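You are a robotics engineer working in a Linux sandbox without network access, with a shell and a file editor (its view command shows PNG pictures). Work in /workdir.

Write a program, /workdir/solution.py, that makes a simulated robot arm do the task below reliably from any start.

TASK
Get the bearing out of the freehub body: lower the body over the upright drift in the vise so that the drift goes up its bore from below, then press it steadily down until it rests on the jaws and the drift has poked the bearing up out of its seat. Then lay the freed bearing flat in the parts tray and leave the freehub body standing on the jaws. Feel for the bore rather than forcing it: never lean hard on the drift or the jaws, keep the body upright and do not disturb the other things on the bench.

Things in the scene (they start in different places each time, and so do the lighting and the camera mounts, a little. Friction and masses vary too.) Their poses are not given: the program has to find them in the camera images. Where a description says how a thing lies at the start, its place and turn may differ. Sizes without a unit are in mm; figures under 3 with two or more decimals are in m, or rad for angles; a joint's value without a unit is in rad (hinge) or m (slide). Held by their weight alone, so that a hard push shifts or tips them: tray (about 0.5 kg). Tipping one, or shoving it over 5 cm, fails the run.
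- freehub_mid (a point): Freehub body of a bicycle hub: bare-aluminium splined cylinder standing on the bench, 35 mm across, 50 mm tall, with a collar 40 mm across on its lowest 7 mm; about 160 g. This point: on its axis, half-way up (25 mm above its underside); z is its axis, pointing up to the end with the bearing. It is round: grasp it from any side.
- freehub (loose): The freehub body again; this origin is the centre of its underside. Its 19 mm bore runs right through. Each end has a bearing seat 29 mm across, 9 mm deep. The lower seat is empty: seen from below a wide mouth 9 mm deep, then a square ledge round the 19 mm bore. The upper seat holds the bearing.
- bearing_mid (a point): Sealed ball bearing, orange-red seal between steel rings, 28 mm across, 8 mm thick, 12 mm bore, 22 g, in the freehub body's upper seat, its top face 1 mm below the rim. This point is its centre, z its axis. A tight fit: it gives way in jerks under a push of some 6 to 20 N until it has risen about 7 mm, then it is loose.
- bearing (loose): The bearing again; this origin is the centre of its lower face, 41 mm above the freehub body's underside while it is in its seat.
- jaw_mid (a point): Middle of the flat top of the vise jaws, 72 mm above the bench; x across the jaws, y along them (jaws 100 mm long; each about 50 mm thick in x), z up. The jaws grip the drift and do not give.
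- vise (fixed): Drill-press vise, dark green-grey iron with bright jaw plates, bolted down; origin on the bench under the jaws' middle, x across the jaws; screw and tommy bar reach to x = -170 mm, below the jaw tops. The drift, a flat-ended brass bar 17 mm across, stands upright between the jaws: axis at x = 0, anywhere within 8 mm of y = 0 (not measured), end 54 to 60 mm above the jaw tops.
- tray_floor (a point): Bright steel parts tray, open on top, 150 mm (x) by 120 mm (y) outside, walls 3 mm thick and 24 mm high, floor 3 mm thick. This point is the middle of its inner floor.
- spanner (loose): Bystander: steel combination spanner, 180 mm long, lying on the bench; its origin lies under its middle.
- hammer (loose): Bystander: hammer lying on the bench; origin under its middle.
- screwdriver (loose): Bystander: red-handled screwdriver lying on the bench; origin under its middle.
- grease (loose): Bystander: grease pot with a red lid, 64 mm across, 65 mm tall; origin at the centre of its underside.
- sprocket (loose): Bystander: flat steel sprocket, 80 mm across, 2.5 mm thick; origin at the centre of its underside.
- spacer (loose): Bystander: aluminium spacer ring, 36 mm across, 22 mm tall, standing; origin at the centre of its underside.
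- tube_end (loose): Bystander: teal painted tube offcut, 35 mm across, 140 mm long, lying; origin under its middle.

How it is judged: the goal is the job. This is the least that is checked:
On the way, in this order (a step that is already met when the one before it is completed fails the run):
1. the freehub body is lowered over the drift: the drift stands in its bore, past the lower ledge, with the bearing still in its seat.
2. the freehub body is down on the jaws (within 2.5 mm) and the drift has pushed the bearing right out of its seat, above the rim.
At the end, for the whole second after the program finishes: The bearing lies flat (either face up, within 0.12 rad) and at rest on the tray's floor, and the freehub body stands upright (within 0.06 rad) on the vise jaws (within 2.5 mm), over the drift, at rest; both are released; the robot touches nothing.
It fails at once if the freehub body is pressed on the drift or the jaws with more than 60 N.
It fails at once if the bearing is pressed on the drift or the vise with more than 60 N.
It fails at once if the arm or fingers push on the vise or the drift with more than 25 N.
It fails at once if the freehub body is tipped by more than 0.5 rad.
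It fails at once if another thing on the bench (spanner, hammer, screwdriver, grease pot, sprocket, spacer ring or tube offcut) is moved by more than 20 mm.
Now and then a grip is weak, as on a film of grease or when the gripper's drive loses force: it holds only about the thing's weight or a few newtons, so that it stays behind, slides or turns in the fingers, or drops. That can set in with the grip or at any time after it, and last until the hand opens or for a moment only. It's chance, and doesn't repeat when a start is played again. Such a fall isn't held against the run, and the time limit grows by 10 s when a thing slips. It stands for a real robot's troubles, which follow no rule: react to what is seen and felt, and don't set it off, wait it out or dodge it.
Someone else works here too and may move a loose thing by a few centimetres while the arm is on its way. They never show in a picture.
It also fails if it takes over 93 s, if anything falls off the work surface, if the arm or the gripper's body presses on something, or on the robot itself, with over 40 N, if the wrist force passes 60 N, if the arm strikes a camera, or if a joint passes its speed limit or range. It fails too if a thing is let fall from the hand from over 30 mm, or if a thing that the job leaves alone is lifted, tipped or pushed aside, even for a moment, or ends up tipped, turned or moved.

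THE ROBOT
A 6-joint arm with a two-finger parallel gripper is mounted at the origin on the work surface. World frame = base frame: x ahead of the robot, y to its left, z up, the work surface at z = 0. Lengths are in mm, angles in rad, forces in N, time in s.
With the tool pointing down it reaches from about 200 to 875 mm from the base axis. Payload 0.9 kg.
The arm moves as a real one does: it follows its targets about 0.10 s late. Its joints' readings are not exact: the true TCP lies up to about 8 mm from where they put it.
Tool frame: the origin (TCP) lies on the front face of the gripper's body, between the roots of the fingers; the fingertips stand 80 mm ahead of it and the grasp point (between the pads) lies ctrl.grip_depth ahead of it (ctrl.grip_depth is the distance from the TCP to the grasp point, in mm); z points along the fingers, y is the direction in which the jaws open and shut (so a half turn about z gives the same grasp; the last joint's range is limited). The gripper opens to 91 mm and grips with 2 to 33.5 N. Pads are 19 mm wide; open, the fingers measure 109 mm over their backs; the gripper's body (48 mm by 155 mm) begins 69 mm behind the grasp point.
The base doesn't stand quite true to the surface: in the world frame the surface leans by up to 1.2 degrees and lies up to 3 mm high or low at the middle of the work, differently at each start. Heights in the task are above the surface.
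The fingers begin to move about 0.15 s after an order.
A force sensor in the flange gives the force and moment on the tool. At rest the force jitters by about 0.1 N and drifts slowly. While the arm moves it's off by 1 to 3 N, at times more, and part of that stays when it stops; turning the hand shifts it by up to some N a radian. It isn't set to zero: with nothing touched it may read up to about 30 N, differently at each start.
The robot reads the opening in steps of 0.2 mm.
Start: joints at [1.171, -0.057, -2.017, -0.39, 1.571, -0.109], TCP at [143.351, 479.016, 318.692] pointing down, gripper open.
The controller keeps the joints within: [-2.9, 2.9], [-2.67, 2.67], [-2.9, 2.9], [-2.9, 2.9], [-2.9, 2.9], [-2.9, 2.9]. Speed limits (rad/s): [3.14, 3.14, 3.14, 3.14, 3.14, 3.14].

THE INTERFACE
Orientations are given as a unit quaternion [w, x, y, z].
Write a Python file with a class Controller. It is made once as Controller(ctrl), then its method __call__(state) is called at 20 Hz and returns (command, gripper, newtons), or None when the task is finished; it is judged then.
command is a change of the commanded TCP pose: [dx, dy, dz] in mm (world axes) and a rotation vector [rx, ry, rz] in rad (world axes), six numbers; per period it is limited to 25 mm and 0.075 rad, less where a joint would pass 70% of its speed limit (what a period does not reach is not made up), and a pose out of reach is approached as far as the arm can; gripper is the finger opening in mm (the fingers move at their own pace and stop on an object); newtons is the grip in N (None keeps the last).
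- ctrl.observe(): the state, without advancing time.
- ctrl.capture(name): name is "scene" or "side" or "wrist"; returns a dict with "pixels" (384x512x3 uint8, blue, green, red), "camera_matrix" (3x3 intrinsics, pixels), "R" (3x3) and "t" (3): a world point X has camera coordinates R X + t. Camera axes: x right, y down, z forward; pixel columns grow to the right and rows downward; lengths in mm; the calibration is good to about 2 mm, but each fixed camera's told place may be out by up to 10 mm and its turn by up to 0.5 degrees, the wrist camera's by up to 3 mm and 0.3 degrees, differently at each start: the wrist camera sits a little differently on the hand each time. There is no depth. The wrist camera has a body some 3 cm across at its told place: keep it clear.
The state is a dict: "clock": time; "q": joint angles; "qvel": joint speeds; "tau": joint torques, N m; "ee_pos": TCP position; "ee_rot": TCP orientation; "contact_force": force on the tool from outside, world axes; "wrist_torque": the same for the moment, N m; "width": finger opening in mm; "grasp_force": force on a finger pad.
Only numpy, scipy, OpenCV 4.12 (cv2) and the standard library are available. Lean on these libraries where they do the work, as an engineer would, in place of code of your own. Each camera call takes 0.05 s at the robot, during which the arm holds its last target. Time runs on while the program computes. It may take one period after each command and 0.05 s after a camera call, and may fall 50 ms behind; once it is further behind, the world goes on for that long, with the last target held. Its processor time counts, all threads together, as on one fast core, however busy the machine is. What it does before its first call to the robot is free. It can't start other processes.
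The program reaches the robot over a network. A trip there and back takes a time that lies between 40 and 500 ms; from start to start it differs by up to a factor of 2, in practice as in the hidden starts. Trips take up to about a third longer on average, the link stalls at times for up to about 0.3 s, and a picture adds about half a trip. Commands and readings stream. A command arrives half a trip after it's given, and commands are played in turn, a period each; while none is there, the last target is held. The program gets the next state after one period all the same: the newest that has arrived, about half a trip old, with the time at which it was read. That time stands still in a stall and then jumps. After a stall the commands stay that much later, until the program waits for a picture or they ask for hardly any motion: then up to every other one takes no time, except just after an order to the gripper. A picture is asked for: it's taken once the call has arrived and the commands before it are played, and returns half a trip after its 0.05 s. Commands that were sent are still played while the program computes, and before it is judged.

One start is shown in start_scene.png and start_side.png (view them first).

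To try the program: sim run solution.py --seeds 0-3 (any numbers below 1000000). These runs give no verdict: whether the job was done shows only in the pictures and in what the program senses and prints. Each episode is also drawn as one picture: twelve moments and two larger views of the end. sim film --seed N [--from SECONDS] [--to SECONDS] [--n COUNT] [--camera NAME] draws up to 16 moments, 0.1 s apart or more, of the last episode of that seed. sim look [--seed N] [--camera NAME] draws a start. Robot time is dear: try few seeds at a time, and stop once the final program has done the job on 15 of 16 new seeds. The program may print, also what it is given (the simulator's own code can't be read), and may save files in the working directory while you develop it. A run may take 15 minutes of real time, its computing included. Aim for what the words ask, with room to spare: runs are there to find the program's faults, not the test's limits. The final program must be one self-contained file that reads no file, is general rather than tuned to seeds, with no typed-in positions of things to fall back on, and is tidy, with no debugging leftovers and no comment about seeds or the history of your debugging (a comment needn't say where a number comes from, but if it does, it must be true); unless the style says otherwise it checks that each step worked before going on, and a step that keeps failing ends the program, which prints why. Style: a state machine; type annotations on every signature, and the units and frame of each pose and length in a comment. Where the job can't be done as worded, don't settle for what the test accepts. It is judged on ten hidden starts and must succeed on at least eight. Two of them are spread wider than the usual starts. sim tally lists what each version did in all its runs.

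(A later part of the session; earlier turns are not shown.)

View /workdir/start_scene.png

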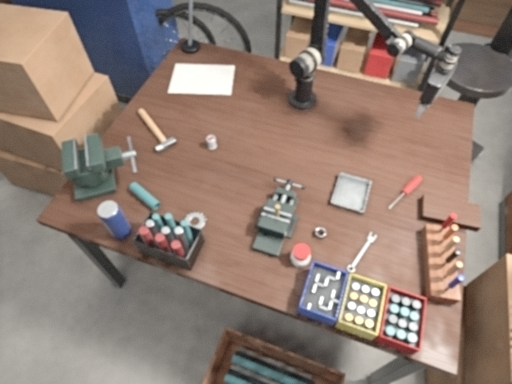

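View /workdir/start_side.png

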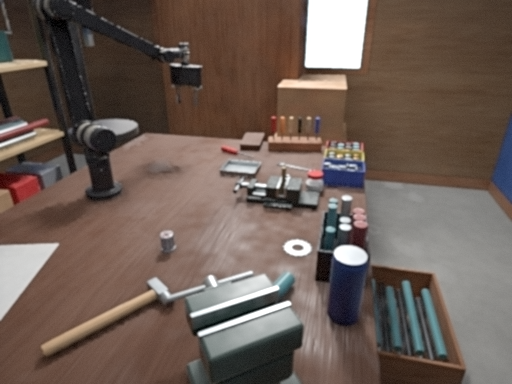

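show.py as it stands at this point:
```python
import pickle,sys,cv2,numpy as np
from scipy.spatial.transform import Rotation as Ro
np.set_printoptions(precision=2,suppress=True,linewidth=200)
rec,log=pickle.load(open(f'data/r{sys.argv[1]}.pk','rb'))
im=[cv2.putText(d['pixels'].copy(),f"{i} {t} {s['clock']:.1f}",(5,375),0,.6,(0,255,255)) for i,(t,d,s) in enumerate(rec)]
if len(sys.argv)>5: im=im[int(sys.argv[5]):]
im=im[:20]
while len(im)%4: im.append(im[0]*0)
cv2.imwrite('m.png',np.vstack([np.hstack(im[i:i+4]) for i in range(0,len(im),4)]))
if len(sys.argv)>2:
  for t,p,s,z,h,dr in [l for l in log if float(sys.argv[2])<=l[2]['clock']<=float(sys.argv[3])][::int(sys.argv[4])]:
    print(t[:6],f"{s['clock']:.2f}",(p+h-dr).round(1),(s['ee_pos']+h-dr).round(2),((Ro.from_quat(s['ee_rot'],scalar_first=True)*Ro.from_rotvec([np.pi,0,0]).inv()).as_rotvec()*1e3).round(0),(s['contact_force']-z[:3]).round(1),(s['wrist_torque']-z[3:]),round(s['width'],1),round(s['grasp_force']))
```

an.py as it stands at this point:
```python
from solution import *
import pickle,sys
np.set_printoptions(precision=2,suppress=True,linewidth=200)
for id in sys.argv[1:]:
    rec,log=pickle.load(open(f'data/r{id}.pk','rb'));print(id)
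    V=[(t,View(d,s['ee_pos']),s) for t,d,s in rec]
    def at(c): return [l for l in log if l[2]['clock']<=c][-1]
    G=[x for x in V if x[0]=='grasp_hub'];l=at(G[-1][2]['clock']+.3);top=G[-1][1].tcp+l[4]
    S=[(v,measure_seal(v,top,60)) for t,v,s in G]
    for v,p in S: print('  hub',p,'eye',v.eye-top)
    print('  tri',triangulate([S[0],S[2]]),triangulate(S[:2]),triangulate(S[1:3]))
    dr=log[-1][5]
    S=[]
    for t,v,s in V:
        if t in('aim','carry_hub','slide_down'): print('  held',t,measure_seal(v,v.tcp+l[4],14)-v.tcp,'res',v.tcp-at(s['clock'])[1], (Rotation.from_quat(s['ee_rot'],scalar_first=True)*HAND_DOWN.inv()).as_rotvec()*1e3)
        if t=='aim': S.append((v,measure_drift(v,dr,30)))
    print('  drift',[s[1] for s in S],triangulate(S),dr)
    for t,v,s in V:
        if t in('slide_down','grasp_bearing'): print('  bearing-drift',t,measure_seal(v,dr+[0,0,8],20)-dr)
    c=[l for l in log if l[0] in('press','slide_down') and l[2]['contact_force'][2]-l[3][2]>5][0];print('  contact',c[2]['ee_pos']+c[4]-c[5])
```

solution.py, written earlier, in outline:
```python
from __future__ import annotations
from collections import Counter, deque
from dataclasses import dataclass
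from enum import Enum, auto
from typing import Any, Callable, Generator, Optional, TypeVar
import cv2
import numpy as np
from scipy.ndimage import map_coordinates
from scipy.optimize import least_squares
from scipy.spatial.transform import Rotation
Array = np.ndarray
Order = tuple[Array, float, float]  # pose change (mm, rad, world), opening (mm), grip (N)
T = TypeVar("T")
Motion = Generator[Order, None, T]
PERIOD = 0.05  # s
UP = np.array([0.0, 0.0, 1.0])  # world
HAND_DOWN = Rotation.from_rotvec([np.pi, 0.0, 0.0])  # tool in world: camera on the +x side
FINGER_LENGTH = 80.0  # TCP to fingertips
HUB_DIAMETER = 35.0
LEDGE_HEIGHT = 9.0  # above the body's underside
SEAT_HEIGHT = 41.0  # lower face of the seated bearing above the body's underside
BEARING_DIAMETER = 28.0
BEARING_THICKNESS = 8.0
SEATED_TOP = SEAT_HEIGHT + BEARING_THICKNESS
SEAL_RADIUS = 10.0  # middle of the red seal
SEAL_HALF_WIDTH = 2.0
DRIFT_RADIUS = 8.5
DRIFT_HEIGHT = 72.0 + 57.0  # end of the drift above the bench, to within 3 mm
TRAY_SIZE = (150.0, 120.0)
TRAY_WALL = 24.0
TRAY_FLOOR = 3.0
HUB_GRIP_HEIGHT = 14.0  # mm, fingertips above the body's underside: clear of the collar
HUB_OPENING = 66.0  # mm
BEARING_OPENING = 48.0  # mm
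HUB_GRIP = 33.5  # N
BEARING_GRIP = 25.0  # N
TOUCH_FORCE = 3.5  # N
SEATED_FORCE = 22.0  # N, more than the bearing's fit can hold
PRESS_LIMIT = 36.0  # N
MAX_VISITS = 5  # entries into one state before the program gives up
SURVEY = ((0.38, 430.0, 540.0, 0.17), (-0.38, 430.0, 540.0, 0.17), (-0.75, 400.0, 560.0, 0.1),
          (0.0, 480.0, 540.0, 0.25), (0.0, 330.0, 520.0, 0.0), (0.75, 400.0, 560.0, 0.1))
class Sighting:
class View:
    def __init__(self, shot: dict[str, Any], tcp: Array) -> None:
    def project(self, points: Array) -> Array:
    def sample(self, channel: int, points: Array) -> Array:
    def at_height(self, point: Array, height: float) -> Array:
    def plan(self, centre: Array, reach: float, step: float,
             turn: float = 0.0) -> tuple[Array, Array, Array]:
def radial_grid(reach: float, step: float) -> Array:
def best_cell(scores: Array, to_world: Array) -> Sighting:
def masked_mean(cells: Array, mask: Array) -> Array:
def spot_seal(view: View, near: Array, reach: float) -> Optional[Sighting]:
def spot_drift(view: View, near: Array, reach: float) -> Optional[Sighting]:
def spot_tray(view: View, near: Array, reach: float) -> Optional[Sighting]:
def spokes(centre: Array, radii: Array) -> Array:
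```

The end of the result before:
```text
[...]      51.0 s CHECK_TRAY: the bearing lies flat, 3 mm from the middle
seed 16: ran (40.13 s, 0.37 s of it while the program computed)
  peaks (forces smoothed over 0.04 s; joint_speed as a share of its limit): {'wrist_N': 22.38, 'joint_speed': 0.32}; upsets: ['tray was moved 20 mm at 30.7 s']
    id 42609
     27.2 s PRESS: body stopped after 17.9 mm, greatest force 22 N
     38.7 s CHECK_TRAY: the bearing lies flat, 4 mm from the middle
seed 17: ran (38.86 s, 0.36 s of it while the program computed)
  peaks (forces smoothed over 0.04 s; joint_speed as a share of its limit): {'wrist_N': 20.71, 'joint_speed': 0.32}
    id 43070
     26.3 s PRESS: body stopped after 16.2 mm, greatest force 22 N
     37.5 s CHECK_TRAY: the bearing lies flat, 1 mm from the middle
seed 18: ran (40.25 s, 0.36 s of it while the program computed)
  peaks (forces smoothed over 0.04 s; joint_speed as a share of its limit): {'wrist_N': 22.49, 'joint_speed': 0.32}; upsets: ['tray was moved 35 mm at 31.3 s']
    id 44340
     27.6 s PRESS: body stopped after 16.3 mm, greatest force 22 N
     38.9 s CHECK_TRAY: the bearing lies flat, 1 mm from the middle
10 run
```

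```bash
cd /workdir; python3 show.py 42262 22 28.2 4; python3 show.py 42861 21.5 42 4 7;  python3 an.py 42262 42250 44319 44053 41966 44328 42609 43070 44340| grep -E "^[0-9]|bearing-drift g|contact" | paste - - - -; grep SURVEY o1.txt
```

View /workdir/m.png

```text
press 22.01 [-0.  -0.   4.5] [ 0.75 -0.11  6.68] [-0. -3. -0.] [0.2 1.3 4.3] [ 0.01  0.05 -0.02] 34.5 22
press 22.21 [-0.  -0.   3.3] [ 0.58 -0.11  5.03] [-0. -2. -0.] [0.2 0.4 5. ] [ 0.01 -0.04 -0.01] 34.5 22
press 22.41 [-0.  -0.   2.1] [ 0.21 -0.11  3.22] [ 0. -1. -0.] [0.6 1.1 4.4] [ 0.   -0.04 -0.01] 34.5 22
press 22.61 [-0.  -0.   0.9] [ 0.05 -0.11  1.78] [ 0. -0. -0.] [0.9 0.1 4.6] [-0.03 -0.01 -0.01] 34.5 22
press 22.81 [-0.  -0.  -0.3] [ 0.15 -0.12  0.85] [ 0. -1. -0.] [-0.9 -0.1  6.6] [ 0.01  0.15 -0.  ] 34.5 22
press 23.01 [-0.  -0.  -1.5] [ 0.57 -0.14  0.58] [-0. -3. -0.] [-1.9  0.3  8.8] [0.02 0.32 0.  ] 34.5 22
press 23.21 [-0.2 -0.  -2.7] [ 1.07 -0.13  0.46] [-1. -6.  0.] [-2.   0.5 10.1] [-0.    0.33  0.01] 34.5 22
press 23.41 [-0.4  0.  -3.9] [ 1.52 -0.1   0.35] [-1. -8.  0.] [-0.5  0.8 10.5] [-0.01  0.19 -0.02] 34.5 21
press 23.61 [-0.4  0.  -5.1] [ 0.87 -0.09 -2.33] [-0. -5.  3.] [ 1.2 -0.3  7.9] [ 0.   -0.11  0.01] 34.5 21
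press 23.81 [-0.4  0.  -6.3] [ 1.09 -0.09 -3.  ] [ 1. -6.  3.] [0.5 0.  8. ] [ 0.01 -0.06  0.01] 34.5 21
press 24.01 [-0.4  0.  -7.5] [ 0.77 -0.05 -4.89] [ 1. -5.  2.] [ 2.6 -0.7  3. ] [-0.   -0.11 -0.02] 34.5 20
press 24.21 [-0.4  0.  -8.7] [ -1.53   0.1  -10.01] [1. 5. 1.] [ 0.6  0.1 -0.1] [-0.   -0.06 -0.01] 34.5 22
press 24.41 [-0.4  0.  -9.9] [ -1.11   0.01 -10.28] [1. 3. 0.] [1.  0.  0.6] [-0.01  0.01 -0.01] 34.5 22
press 24.61 [ -0.4   0.  -11.1] [ -0.68  -0.06 -10.72] [0. 1. 0.] [0.8 0.2 0.5] [ 0.02 -0.   -0.02] 34.5 22
press 24.81 [ -0.4   0.  -12.3] [ -0.31  -0.11 -11.43] [ 0. -0. -0.] [0.1 0.6 1. ] [ 0.01  0.01 -0.01] 34.5 22
press 25.01 [ -0.4   0.  -13.5] [ -0.29  -0.1  -12.59] [ 0. -0. -0.] [-0.1  0.2  0.8] [-0.01 -0.01  0.  ] 34.5 22
press 25.21 [ -0.4   0.  -14.7] [  0.1   -0.14 -13.04] [-0. -2. -2.] [-0.4  1.4  3.3] [ 0.01  0.08 -0.02] 34.5 22
press 25.41 [ -0.4   0.  -15.9] [  0.46  -0.17 -13.66] [-0. -4. -1.] [-0.6  0.7  4.6] [ 0.01  0.01 -0.01] 34.5 22
press 25.61 [ -0.4   0.  -17.1] [  0.76  -0.13 -14.21] [-1. -5. -0.] [-0.9  0.1  8.6] [-0.04  0.22 -0.01] 34.5 22
press 25.81 [ -0.5  -0.  -18.3] [  1.26  -0.09 -14.36] [-2. -8. -0.] [-1.9  0.2 10.8] [-0.05  0.35 -0.01] 34.5 22
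press 26.01 [ -0.7  -0.  -19.5] [  1.79  -0.05 -14.45] [ -2. -10.   0.] [-2.2  0.4 12.2] [-0.08  0.35 -0.  ] 34.5 22
press 26.21 [ -0.9  -0.1 -20.7] [  2.28   0.01 -14.54] [ -3. -13.   1.] [-2.1  0.3 14.1] [-0.08  0.37 -0.  ] 34.5 22
press 26.41 [ -1.1  -0.1 -21.9] [  2.75   0.06 -14.62] [ -3. -16.   1.] [-1.9  0.9 15.3] [-0.1   0.39 -0.02] 34.5 22
press 26.61 [ -1.3  -0.2 -23.1] [  3.22   0.09 -14.68] [ -4. -19.   1.] [-2.2  0.8 16.6] [-0.1   0.4  -0.02] 34.5 22
press 26.81 [ -1.6  -0.3 -24.3] [  3.76   0.13 -14.73] [ -4. -23.   2.] [-2.5 -0.1 18.5] [-0.08  0.42 -0.01] 34.5 22
press 27.01 [ -1.8  -0.3 -25.5] [  4.29   0.18 -14.76] [ -5. -26.   5.] [-2.   0.3 19.7] [-0.08  0.26  0.02] 34.5 22
press 27.21 [ -1.9  -0.3 -26.7] [  4.96   0.2  -14.83] [ -5. -29.   5.] [-1.8  0.4 20.4] [-0.05  0.26  0.01] 34.5 22
press 27.41 [ -0.2  -0.2 -24.1] [  5.07   0.25 -14.87] [ -5. -31.   5.] [-5.3  0.7 24.6] [-0.    0.94  0.01] 34.3 41
press 27.61 [  5.1   0.2 -14.6] [  5.66   0.03 -14.63] [ -3. -15.   4.] [ 1.9 -0.4  9.8] [-0.07 -0.38  0.  ] 34.3 41
press 27.81 [  5.1   0.2 -14.6] [  5.78  -0.32 -14.43] [ 1. -3.  1.] [2.2 0.2 6.5] [-0.04 -0.32 -0.01] 34.3 40
press 28.01 [  5.1   0.2 -14.6] [  5.59   2.96 -14.72] [ 7. -1.  2.] [-0.3  2.6  7. ] [ 0.45  0.05 -0.03] 46.6 2
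slide_ 21.53 [ 0.   0.  15.9] [ 0.03 -0.02 18.64] [ 0. -0. -0.] [0.2 0.  0.4] [ 0.02 -0.01  0.02] 34.3 33
slide_ 21.73 [ 0.   0.  12.3] [ 0.03 -0.02 15.04] [ 0. -0. -0.] [-0.3  0.3  0.1] [-0.03 -0.01  0.03] 34.3 33
slide_ 21.93 [ 0.   0.  10.7] [-0.02 -0.01 11.92] [0. 0. 0.] [-0.3  0.8  0. ] [-0.02  0.01  0.03] 34.3 33
slide_ 22.13 [0.  0.  9.1] [ 0.05 -0.02 10.35] [ 0. -0.  0.] [-0.3 -0.4  0.3] [0.02 0.   0.  ] 34.3 33
slide_ 22.33 [0.  0.  7.5] [ 0.04 -0.02  8.75] [ 0. -0.  0.] [ 0.3 -0.4  0.9] [0.   0.02 0.01] 34.3 33
slide_ 22.53 [0.  0.  6.7] [ 0.03 -0.01  7.14] [ 0. -0.  0.] [0.3 0.4 1.4] [ 0.02 -0.03  0.02] 34.3 33
press 22.88 [-0.  -0.   5.8] [ 0.29 -0.06  7.04] [-0. -1.  0.] [-0.6  0.5  2.9] [0.03 0.05 0.02] 34.3 33
press 23.07 [-0.  -0.   4.6] [ 0.72 -0.12  6.88] [-0. -3.  2.] [-2.4  0.8  6.6] [0.1  0.4  0.03] 34.3 34
press 23.27 [-0.2  0.1  3.4] [ 1.1  -0.14  6.23] [-0. -5.  1.] [-1.2  0.5  8.3] [0.12 0.15 0.02] 34.3 34
press 23.48 [-0.2  0.1  2.2] [ 1.28 -0.14  5.35] [-0. -6.  1.] [-0.7  0.1  7.5] [0.1  0.09 0.03] 34.3 34
press 23.68 [-0.2  0.1  1. ] [ 1.4  -0.15  4.3 ] [-0. -7.  1.] [-0.7 -0.1  7.9] [0.11 0.07 0.02] 34.3 34
press 23.88 [-0.2  0.1 -0.2] [ 1.47 -0.15  3.17] [-0. -7.  1.] [0.2 0.5 7.5] [ 0.11  0.03 -0.  ] 34.3 34
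press 24.07 [-0.2  0.1 -1.4] [ 1.5  -0.15  2.  ] [-0. -7.  1.] [0.1 0.7 7.4] [0.12 0.02 0.  ] 34.3 34
press 24.27 [-0.2  0.1 -2.6] [ 1.52 -0.15  0.81] [-0. -7.  1.] [-0.4  1.   7.8] [0.1  0.02 0.01] 34.3 34
press 24.48 [-0.2  0.1 -3.8] [ 1.54 -0.17 -0.38] [-0. -7. -0.] [-0.1  0.4  7.6] [ 0.07 -0.09  0.01] 34.3 34
press 24.68 [-0.2  0.1 -5. ] [ 1.07 -0.15 -2.34] [-0. -5. -1.] [1.4 0.6 7.3] [ 0.01 -0.15  0.  ] 34.3 34
press 24.88 [-0.2  0.1 -6.2] [ 0.65 -0.14 -4.14] [-0. -3. -0.] [ 1.7 -0.   6.8] [-0.05 -0.14  0.02] 34.3 35
press 25.07 [-0.2  0.1 -7.4] [-0.87  0.25 -7.99] [ 1.  3. -0.] [3.6 0.7 0.8] [-0.02 -0.55  0.03] 34.3 34
press 25.27 [ 0.2  0.1 -8.6] [-0.78  0.18 -9.04] [ 1.  3. -0.] [2.7 1.1 0.6] [-0.01 -0.32  0.02] 34.3 34
press 25.48 [ 0.3  0.1 -9.8] [ -0.68   0.08 -10.16] [ 0.  4. -0.] [ 1.2 -0.1  0.6] [-0.   -0.06  0.  ] 34.3 34
press 25.68 [  0.3   0.1 -11. ] [ -0.36   0.02 -10.93] [ 0.  2. -0.] [-0.2  0.2  0.2] [-0.    0.02  0.02] 34.3 34
press 25.88 [  0.3   0.1 -12.2] [  0.1   -0.06 -11.56] [-0.  1. -0.] [-0.3  0.1  0.3] [-0.   -0.    0.02] 34.3 34
press 26.07 [  0.3   0.1 -13.4] [  0.25  -0.08 -12.58] [-0.  0. -0.] [-0.5  0.5  0.4] [-0.03  0.03  0.04] 34.3 34
press 26.27 [  0.3   0.1 -14.6] [  0.29  -0.01 -13.74] [-0.  0. -0.] [0.1 0.6 0.7] [-0.03  0.01  0.01] 34.3 34
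press 26.48 [  0.3   0.1 -15.8] [  0.31   0.03 -14.92] [-0.  0.  0.] [ 0.1 -0.2  0.7] [0.   0.01 0.01] 34.3 34
press 26.68 [  0.3   0.1 -17. ] [  0.32   0.04 -16.12] [ 0. -0.  0.] [ 0.4 -0.3  0.8] [ 0.02  0.03 -0.  ] 34.3 34
press 26.88 [  0.3   0.1 -18.2] [  0.32   0.04 -17.31] [ 0. -0.  0.] [0.2 0.5 0.5] [-0.    0.01  0.01] 34.3 34
press 27.07 [  0.3   0.  -18.5] [  0.42   0.03 -18.35] [ 0. -1.  1.] [-0.3  0.2  2.1] [0.03 0.04 0.02] 34.3 34
regrip 27.27 [  0.6   0.  -18.4] [  0.55   0.01 -18.37] [-0. -1.  1.] [0.3 0.1 3. ] [ 0.   -0.03  0.02] 34.3 34
regrip 27.48 [  0.6   0.  -18.4] [  0.36  -0.15 -18.57] [-1.  0. -2.] [-0.8  0.1  2.4] [-0.    0.02  0.01] 36.8 0
regrip 27.68 [  0.7  -0.1 -16.9] [  0.49  -0.09 -18.16] [ 0.  0. -1.] [-0.6  0.2  2.6] [-0.04  0.02  0.04] 47.8 0
regrip 27.88 [ 0.2 -0.   0. ] [ -0.02   0.01 -14.73] [ 1.  3. -0.] [-0.3 -1.   1.8] [ 0.01  0.01 -0.01] 48.0 0
regrip 28.07 [0. 0. 8.] [ 0.43 -0.06  3.52] [ 0. -1. -0.] [-1.1  0.6  1.8] [-0.03  0.04  0.02] 48.0 0
regrip 28.27 [0. 0. 8.] [ 0.1  -0.02  8.05] [ 0. -0. -0.] [ 0.3 -0.1  1.2] [-0.01  0.05 -0.  ] 48.0 0
regrip 28.48 [0. 0. 8.] [ 0.05 -0.02  8.  ] [ 0.  0. -0.] [ 0.1 -0.5 -0.2] [-0.   -0.02  0.01] 48.0 0
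regrip 28.68 [0. 0. 8.] [ 0.04 -0.02  8.  ] [0. 0. 0.] [0.  0.2 0.2] [ 0.   -0.01 -0.  ] 39.8 0
regrip 28.88 [0. 0. 8.] [ 0.03 -0.1   8.01] [-0.  0.  1.] [0.1 0.1 0.5] [ 0.    0.04 -0.01] 34.3 33
press 29.07 [0.  0.  7.4] [0.06 0.01 8.02] [ 0. -0. -0.] [ 0.6 -0.5 -0.5] [ 0.07 -0.   -0.01] 34.2 33
press 29.27 [0.  0.  6.2] [ 0.2  -0.03  8.06] [-0. -1.  0.] [ 0.  -0.3 -1.4] [0.05 0.03 0.  ] 34.2 33
press 29.48 [0. 0. 5.] [ 0.97 -0.17  7.92] [-1. -4.  2.] [-0.3 -0.4  2.9] [0.01 0.08 0.  ] 34.2 34
press 29.68 [0.  0.  3.8] [ 1.17 -0.22  6.68] [-1. -5.  0.] [ 0.2 -1.   4.5] [ 0.02 -0.08  0.  ] 34.2 34
press 29.88 [0.  0.  2.6] [ 0.44 -0.08  4.2 ] [-0. -2.  1.] [ 0.7 -0.5  4.9] [ 0.07 -0.08  0.01] 34.3 34
press 30.07 [0.  0.  1.4] [ 0.11 -0.02  2.45] [-0. -0.  1.] [ 0.1 -0.   4.6] [ 0.08 -0.06  0.03] 34.5 34
press 30.27 [0.  0.  0.2] [-0.04  0.02  1.03] [0. 0. 0.] [0.4 0.8 4.6] [ 0.07 -0.02  0.03] 34.5 34
press 30.48 [ 0.  0. -1.] [-0.05  0.03 -0.18] [0. 0. 0.] [0.1 0.3 4.2] [ 0.08 -0.01  0.02] 34.5 34
press 30.68 [ 0.   0.  -2.2] [-0.01  0.03 -1.33] [0. 0. 0.] [-0.4  0.   4.4] [ 0.11 -0.03  0.02] 34.5 34
press 30.88 [ 0.   0.  -3.4] [ 0.01  0.03 -2.5 ] [ 0. -0.  0.] [-0.2 -0.2  4.2] [ 0.12 -0.02  0.01] 34.5 34
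press 31.07 [ 0.   0.  -4.6] [ 0.03  0.02 -3.68] [ 0. -0.  0.] [0.1 0.8 4.1] [ 0.11 -0.02  0.03] 34.3 34
press 31.27 [ 0.   0.  -5.8] [ 0.04  0.03 -4.86] [ 0. -0.  0.] [0.1 0.8 4.1] [ 0.13 -0.05  0.03] 34.3 34
press 31.48 [ 0.  0. -7.] [ 0.05  0.02 -6.05] [ 0. -0.  0.] [-0.4  0.2  4.5] [ 0.15 -0.06  0.03] 34.3 34
press 31.68 [ 0.   0.  -8.2] [-0.06  0.02 -7.43] [ 0.  0. -0.] [-0.3  0.3  4.4] [ 0.07 -0.    0.01] 34.3 34
press 31.88 [ 0.   0.  -9.4] [ 0.05  0.02 -8.43] [ 0. -0. -0.] [-0.3  0.3  4.7] [ 0.12 -0.04  0.04] 34.3 34
press 32.08 [  0.    0.  -10.6] [ 0.08  0.02 -9.61] [ 0. -0. -0.] [0.6 0.4 4.3] [ 0.14 -0.04  0.01] 34.3 34
press 32.27 [  0.    0.  -11.8] [  0.06   0.03 -10.85] [ 0. -0. -0.] [0.2 0.2 4.7] [ 0.14 -0.02  0.01] 34.3 34
press 32.48 [  0.   0. -13.] [  0.04   0.03 -12.07] [ 0. -0. -0.] [0.2 0.5 4.3] [ 0.12 -0.02  0.02] 34.3 34
press 32.67 [  0.    0.  -14.2] [  0.02   0.03 -13.29] [ 0. -0. -0.] [0.1 0.5 4.3] [ 0.13 -0.03  0.02] 34.3 34
press 32.88 [  0.    0.  -15.4] [  0.01   0.04 -14.5 ] [ 0. -0. -0.] [-0.   0.5  4.7] [ 0.14 -0.05  0.02] 34.3 34
press 33.08 [  0.    0.  -16.6] [  0.01   0.04 -15.7 ] [ 0. -0. -0.] [0.1 0.8 4.4] [ 0.16 -0.03  0.01] 34.3 34
press 33.27 [  0.    0.  -17.8] [  0.02   0.04 -16.9 ] [ 0. -0. -0.] [0.1 1.  4.7] [ 0.19 -0.05  0.01] 34.3 34
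press 33.48 [  0.   0. -19.] [  0.02   0.04 -18.08] [ 0. -0. -0.] [0.1 1.6 5.2] [ 0.2  -0.02  0.04] 34.3 34
regrip 33.67 [  0.1   0.  -18.4] [  0.15   0.03 -18.36] [ 0. -1. -0.] [-1.1  1.   7.2] [0.25 0.11 0.03] 34.3 34
regrip 33.88 [  0.1   0.  -18.4] [  0.15   0.02 -18.36] [ 0. -1. -0.] [-0.7  0.8  7.1] [0.24 0.09 0.02] 34.3 34
regrip 34.08 [  0.1   0.  -18.4] [ -0.22  -3.11 -18.49] [-10.   1.  -5.] [ 0.4 -1.6  3.6] [-0.15 -0.11  0.01] 47.3 1
regrip 34.27 [ 0.1  0.  -5.2] [ -1.22  -2.34 -18.86] [-5.  7. -4.] [ 0.  -0.8  0.7] [ 0.03 -0.06  0.  ] 48.0 0
regrip 34.48 [-0.  0.  8.] [-1.04  0.72 -2.89] [2. 5. 1.] [-1.6  0.1  1.2] [-0.02 -0.04  0.01] 48.0 0
regrip 34.67 [-0.  0.  8.] [-0.16  0.48  7.38] [1. 1. 1.] [0.3 0.2 0.2] [-0.01  0.    0.01] 48.0 0
regrip 34.88 [-0.  0.  8.] [-0.2   0.43  7.6 ] [0. 1. 1.] [ 0.4  0.2 -0.3] [-0.02  0.01 -0.  ] 48.0 0
regrip 35.08 [-0.  0.  8.] [-0.06  0.38  7.83] [0. 0. 1.] [-0.   0.2 -0. ] [ 0.01 -0.02 -0.01] 45.5 0
regrip 35.27 [-0.  0.  8.] [-0.05  0.25  7.88] [0. 0. 1.] [-0.7  0.  -0.3] [-0.03 -0.02  0.02] 34.3 33
press 35.48 [-0.   0.   7.4] [-0.05  0.22  7.88] [0. 0. 1.] [-0.2  0.4 -0.4] [ 0.06 -0.02  0.02] 34.3 33
press 35.67 [-0.   0.   6.2] [0.1  0.05 7.92] [-0. -1.  1.] [-0.7 -0.  -2. ] [ 0.02 -0.01  0.01] 34.3 33
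press 35.88 [-0.  0.  5.] [ 0.88 -0.17  7.85] [-1. -4.  1.] [-0.9  0.7  3. ] [ 0.08  0.17 -0.  ] 34.3 34
press 36.08 [-0.2  0.1  3.8] [ 1.28 -0.23  7.78] [-1. -6.  1.] [-6.9  1.7 10.3] [0.25 1.25 0.03] 34.3 34
press 36.27 [-1.5  0.3  2.6] [ 1.18 -0.21  7.72] [-1. -9.  1.] [-9.6  1.9 15.4] [0.37 1.76 0.02] 34.3 34
press 36.48 [-2.8  0.6  1.4] [ 0.95 -0.16  7.68] [ -2. -12.   1.] [-10.4   1.6  18. ] [0.39 1.77 0.07] 34.3 34
press 36.67 [-4.1  0.9  0.2] [ 0.63 -0.11  7.68] [ -2. -16.   1.] [-8.   0.9 18.7] [0.38 1.41 0.06] 34.3 34
press 36.88 [-5.3  1.2 -1. ] [ 0.32 -0.05  7.67] [ -3. -19.   0.] [-6.1  1.  19.2] [0.35 1.07 0.06] 34.3 34
press 37.08 [-6.3  1.5 -2.2] [ 0.04 -0.    7.66] [ -3. -23.  -0.] [-5.1  1.2 20. ] [0.3  0.89 0.02] 34.3 34
press 37.27 [-7.2  1.9 -3.4] [-0.2   0.05  7.62] [ -4. -27.  -0.] [-5.9  0.9 21.8] [0.35 1.07 0.05] 34.3 34
press 37.48 [-8.1  2.2 -4.6] [-0.49  0.11  7.61] [ -4. -30.  -1.] [-3.8  0.6 21.5] [0.31 0.76 0.04] 34.3 34
press 37.67 [-8.8  2.5 -5.8] [-0.65  0.14  7.6 ] [ -5. -33.  -1.] [-3.5  0.7 21.5] [0.32 0.72 0.04] 34.3 34
press 37.88 [-9.4  2.7 -7. ] [-0.83  0.2   7.61] [ -5. -36.  -1.] [-3.5 -0.4 21.5] [0.29 0.72 0.03] 34.3 34
press 38.08 [-10.    3.   -8.2] [-1.04  0.27  7.6 ] [ -6. -38.  -1.] [-2.9 -0.3 21.5] [0.22 0.66 0.04] 34.3 34
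press 38.27 [-10.7   3.2  -9.4] [-1.14  0.31  7.55] [ -6. -41.  -2.] [-4.6 -0.8 25. ] [0.28 1.   0.01] 34.3 34
press 38.48 [-11.7   3.5 -10.6] [-1.29  0.35  7.49] [ -7. -44.  -2.] [-5.9 -0.1 27.4] [0.28 1.13 0.01] 34.3 34
press 38.67 [-12.7   3.7 -11.8] [-1.49  0.39  7.43] [ -7. -47.  -2.] [-6.8 -0.4 30. ] [0.31 1.11 0.05] 34.3 34
press 38.88 [-13.8   4.  -13. ] [-1.69  0.42  7.38] [ -8. -50.  -2.] [-6.8  0.2 31.4] [0.32 1.13 0.04] 34.3 34
press 39.08 [-14.9   4.4 -14.2] [-1.89  0.46  7.33] [ -8. -53.  -3.] [-6.6 -0.2 33.9] [0.3  1.12 0.02] 34.3 34
press 39.27 [-15.2   4.4 -14.2] [-2.1   0.45  7.24] [ -9. -57.  -5.] [-4.4  0.2 34. ] [0.29 0.74 0.01] 34.3 34
press 39.48 [-6.3  1.8  0.6] [-1.89  0.36  7.44] [ -7. -50.  -6.] [ 2.9 -0.1 19.6] [ 0.07 -0.6   0.  ] 34.3 34
press 39.67 [-2.1  0.5  7.6] [-1.51  0.03  7.68] [ -2. -12.  -4.] [ 0.4 -0.7  3.7] [-0.04 -0.33 -0.02] 34.3 33
press 39.88 [-2.1  0.5  7.6] [-1.21 -0.02  7.8 ] [-0. -3. -3.] [ 7.  -0.7 -2.2] [-0.13 -1.44 -0.03] 34.3 33
press 40.08 [-2.1  0.5  7.6] [-2.25  0.29  6.71] [ 0.  2. -1.] [-0.1 -0.8  0.7] [ 0.02 -0.04 -0.01] 47.3 0
grasp_ 40.27 [-2.1  0.5 20.9] [-2.96  0.47  7.86] [ 1.  4. -1.] [ 0.1 -0.  -0.5] [ 0.02  0.01 -0.01] 48.0 0
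grasp_ 40.48 [-2.1  0.5 34.2] [-2.52  0.39 24.78] [ 0.  1. -0.] [-0.9 -0.  -0.8] [ 0.02 -0.02 -0.01] 48.0 0
grasp_ 40.67 [-2.1  0.5 34.2] [-2.06  0.31 34.1 ] [-0. -1. -0.] [-0.2  0.1 -0.2] [ 0.01 -0.02 -0.  ] 48.0 0
grasp_ 41.02 [-1.6  1.3 34.2] [-2.15  0.32 34.08] [ 0.  0. -0.] [ 0.6 -0.1 -0. ] [-0.    0.   -0.01] 48.0 0
grasp_ 41.22 [-1.1  2.1 34.2] [-1.26  1.57 35.06] [-0. -2.  0.] [-0.2  0.2  0.2] [ 0.01 -0.01 -0.  ] 48.0 0
grasp_ 41.42 [-1.1  2.1 34.2] [-1.09  1.98 34.8 ] [-0. -1.  0.] [ 0.1 -0.4  0.6] [ 0.02 -0.02  0.01] 33.1 0
grasp_ 41.62 [-1.1  2.1 34.2] [-0.92  1.92 34.7 ] [-1. -1.  0.] [-0.6  0.6  1.4] [-0.   -0.01  0.01] 26.9 25
grasp_ 41.82 [-1.5  0.5 10.2] [-1.27  0.34  7.27] [-1. -1. -0.] [-0.5  0.1  2.4] [0.01 0.06 0.  ] 26.9 25
42262	  bearing-drift grasp_bearing [-1.02  0.28  6.3 ]	  bearing-drift grasp_bearing [-1.68 -1.75 15.63]	  contact [ 0.07 -0.11  0.96]
42250	  bearing-drift grasp_bearing [-1.43  0.96  7.87]	  bearing-drift grasp_bearing [-2.38  2.13 16.95]	  contact [ 0.75 -0.11  7.76]
44319	  bearing-drift grasp_bearing [-2.59  0.86  8.14]	  bearing-drift grasp_bearing [-3.29 -0.91 17.35]	  contact [-1.62  0.35  7.21]
44053	  bearing-drift grasp_bearing [-3.94  0.58  5.79]	  bearing-drift grasp_bearing [-4.46  0.01 15.31]	  contact [ 0.48 -0.02  6.67]
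41966	  bearing-drift grasp_bearing [-1.28  0.07  6.69]	  bearing-drift grasp_bearing [-2.29 -2.07 15.54]	  contact [ 0.68 -0.07  6.58]
44328	  bearing-drift grasp_bearing [-3.28 -0.12  6.55]	  bearing-drift grasp_bearing [-4.11 -1.72 15.38]	  contact [0.69 0.07 7.6 ]
42609	  bearing-drift grasp_bearing [-0.8   0.97  7.64]	  bearing-drift grasp_bearing [-0.61 -0.14 17.87]	  contact [ 0.68 -0.11  7.44]
43070	  bearing-drift grasp_bearing [-2.58 -0.16  6.36]	  bearing-drift grasp_bearing [-3.26 -0.41 15.71]	  contact [ 0.64 -0.37  7.26]
44340	  bearing-drift grasp_bearing [-2.14  0.42  6.88]	  bearing-drift grasp_bearing [-2.84 -0.69 16.11]	  contact [ 0.58 -0.33  7.07]
      4.2 s SURVEY: body at [ 554. -348.], drift at [574. -27.], tray at [369. 296.]
      4.7 s SURVEY: body at [ 436. -206.], drift at [431.  68.], tray at [406. 361.]
      4.2 s SURVEY: body at [ 378. -344.], drift at [597.  30.], tray at [406. 237.]
      4.3 s SURVEY: body at [ 428. -228.], drift at [642. -19.], tray at [621. 178.]
      5.4 s SURVEY: body at [426. 333.], drift at [564.  10.], tray at [ 354. -340.]
      4.2 s SURVEY: body at [ 500. -442.], drift at [515.  96.], tray at [412. 385.]
      5.2 s SURVEY: body at [ 444. -265.], drift at [514. -24.], tray at [360. 330.]
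      4.2 s SURVEY: body at [ 468. -337.], drift at [520. -83.], tray at [436. 303.]
      4.7 s SURVEY: body at [ 545. -336.], drift at [ 590. -158.], tray at [378. 248.]
      5.0 s SURVEY: body at [470. 247.], drift at [ 435. -138.], tray at [ 547. -384.]
```

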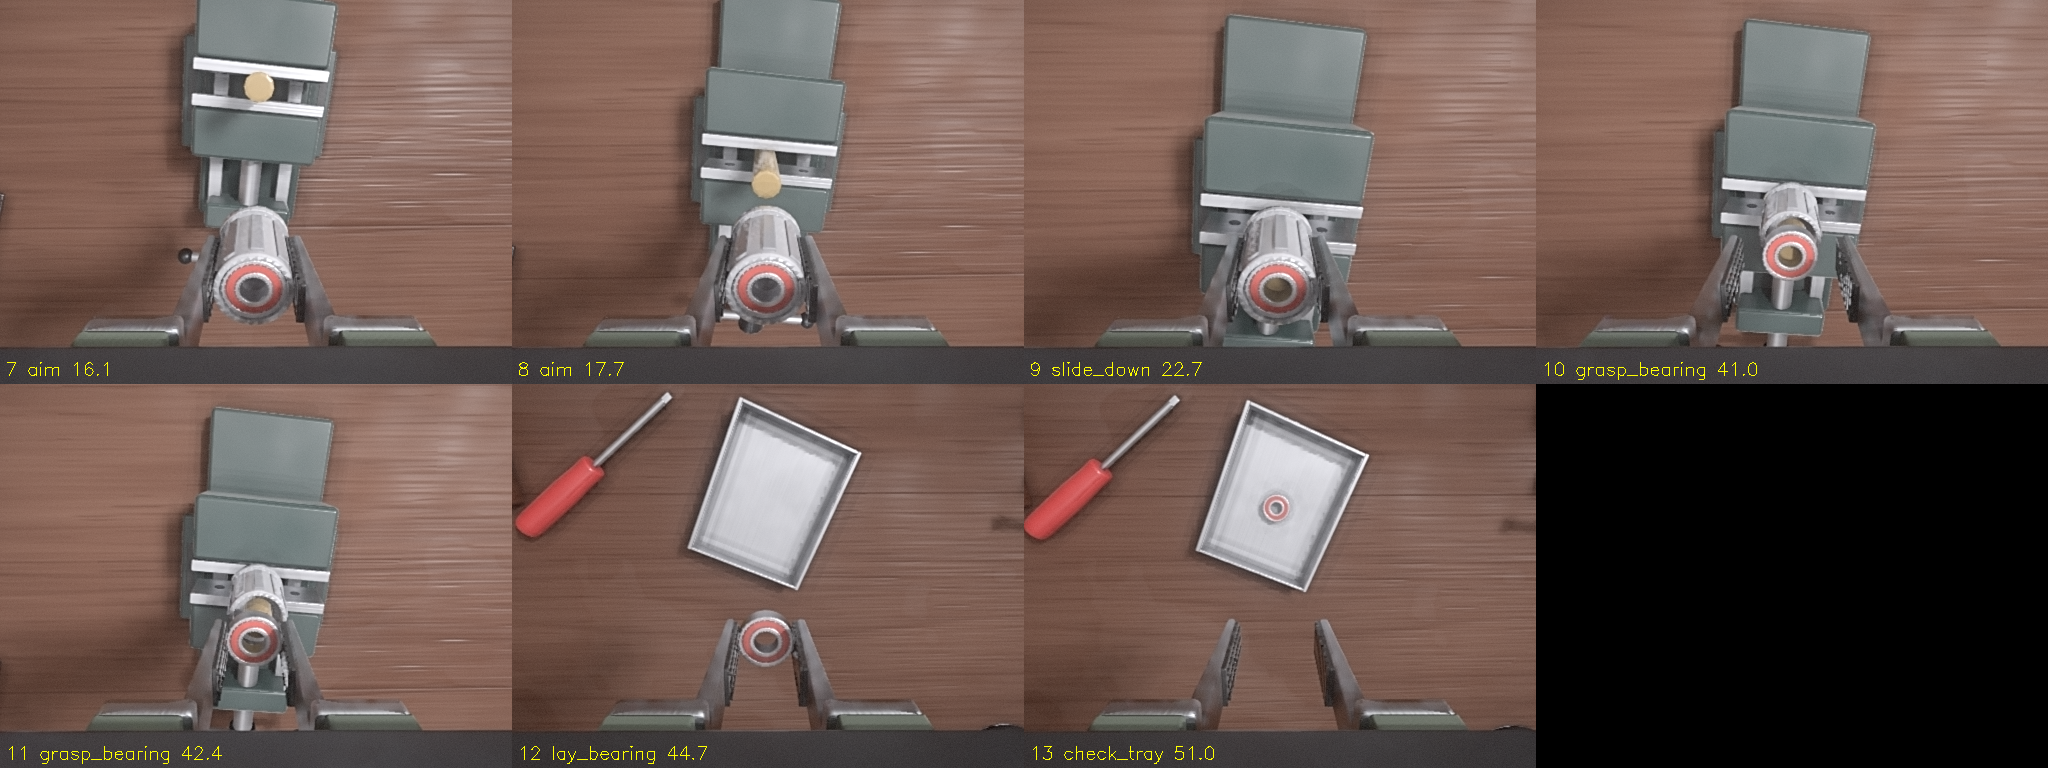

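```bash
cd /workdir; cat > an2.py <<'E'
from solution import *
import pickle,glob
np.set_printoptions(precision=1,suppress=True,linewidth=200)
for f in sorted(glob.glob('data/r*.pk')):
    rec,log=pickle.load(open(f,'rb'))
    P=[l for l in log if l[0]=='press']
    if not P: continue
    tr=np.array([8-(l[2]['ee_pos']+l[4]-l[5])[2] for l in P]);F=np.array([l[2]['contact_force']-l[3][:3] for l in P])
    G=[View(d,s['ee_pos']) for t,d,s in rec if t=='grasp_bearing'];dr=log[-1][5]
    b=measure_seal(G[0],dr+[0,0,8],20)
    H=[l[2]['grasp_force'] for l in log if l[0] in('carry_hub','aim','feel_for_bore','slide_down')]
    L=[l for l in log if l[0]=='lay_bearing']
    print(f,'bearing F',F[tr<9][:,2].max().round(1),'side',np.hypot(*F[:,:2].T).max().round(1),'offset',G[0].at_height(b,dr[2]+8)[:2]-dr[:2],'min grip',round(min(H)),'lay F',round(max(l[2]['contact_force'][2]-l[3][2] for l in L[-25:]),1), 'lay z',round(L[-1][2]['ee_pos'][2]-83-(dr[2]-129+ (rec[4][2]['ee_pos'][2]-94))/2,1))
E
python3 an2.py; python3 show.py 42262 10 22 8 | cut -c1-16,100-
```

```text
data/r41966.pk bearing F 11.8 side 9.5 offset [-0.5  0.1] min grip 33 lay F 8.6 lay z 0.8
data/r41996.pk bearing F 12.5 side 7.1 offset [-2.1 -0.3] min grip 33 lay F 9.1 lay z -0.1
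data/r42248.pk bearing F 10.8 side 7.8 offset [-1.5 -1. ] min grip 33 lay F 7.8 lay z -0.1
data/r42250.pk bearing F 9.7 side 8.2 offset [-1.4  1. ] min grip 33 lay F 10.7 lay z 7.7
data/r42253.pk bearing F 9.9 side 8.5 offset [-1.5  0.9] min grip 33 lay F 8.7 lay z 1.5
data/r42262.pk bearing F 11.5 side 5.8 offset [-0.   0.3] min grip 22 lay F 5.8 lay z -0.8
data/r42268.pk bearing F 10.5 side 8.0 offset [-1.7  0.2] min grip 33 lay F 7.2 lay z 3.5
data/r42288.pk bearing F 13.7 side 7.4 offset [-1.1  0.8] min grip 33 lay F 11.1 lay z -3.6
data/r42609.pk bearing F 9.7 side 8.7 offset [-0.6  1. ] min grip 33 lay F 6.8 lay z -4.6
data/r42861.pk bearing F 36.6 side 10.9 offset [-0.9  0.3] min grip 33 lay F 9.0 lay z 5.8
data/r42961.pk bearing F 8.5 side 12.4 offset [-1.4  0.8] min grip 33 lay F 9.1 lay z 9.5
data/r43070.pk bearing F 8.0 side 7.6 offset [-1.6 -0.1] min grip 33 lay F 10.1 lay z 6.7
data/r44045.pk bearing F 14.3 side 8.7 offset [-2.  -0.2] min grip 33 lay F 8.7 lay z -5.8
data/r44053.pk bearing F 13.9 side 7.6 offset [-2.7  0.6] min grip 33 lay F 7.4 lay z -0.2
data/r44319.pk bearing F 10.6 side 7.7 offset [-2.7  0.9] min grip 33 lay F 12.4 lay z 0.2
data/r44328.pk bearing F 14.0 side 7.4 offset [-2.4 -0.1] min grip 33 lay F 8.8 lay z -5.0
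data/r44340.pk bearing F 15.5 side 9.4 offset [-1.5  0.4] min grip 33 lay F 7.2 lay z 1.8
data/r44351.pk bearing F 13.8 side 8.2 offset [-1.2 -0.4] min grip 33 lay F 8.7 lay z 0.4
grasp_ 10.02 [ -.   -0.02] 66.0 0
grasp_ 10.53 [ -.01 -0.  ] 65.8 0
grasp_ 10.93 [ -  0.01 -0.01] 35.2 33
carry_ 11.45 [ -.    0.  ] 34.5 22
carry_ 11.96 [ -.02  0.  ] 34.5 22
carry_ 12.36 [ -.01 -0.01] 34.5 22
carry_ 12.76 [ -  0.01 -0.01] 34.5 22
carry_ 13.16 [ - -0.01  0.01] 34.5 22
carry_ 13.56 [-6.01 -0.01] 34.5 22
carry_ 13.96 [-7.  ] 34.5 22
aim 14.36 [-78.8.01] 34.5 22
aim 14.76 [-78.8.01] 34.5 22
aim 15.28 [-52.6.01] 34.5 22
aim 15.68 [-29.1.01] 34.5 22
aim 16.07 [-29.1] 34.5 22
aim 16.59 [-28.1 22
feel_f 16.99 [ 04.5 22
feel_f 17.39 [ 04.5 22
feel_f 17.79 [ 0] 34.5 22
feel_f 18.19 [ 04.5 22
feel_f 18.59 [ 04.5 22
feel_f 18.99 [ 04.5 22
feel_f 19.39 [ 04.5 22
slide_ 19.79 [ 04.5 22
slide_ 20.19 [ 0
slide_ 20.59 [ 04.5 22
slide_ 20.99 [0.4.5 22
slide_ 21.39 [0.
press 21.91 [-0. 34.5 22
```

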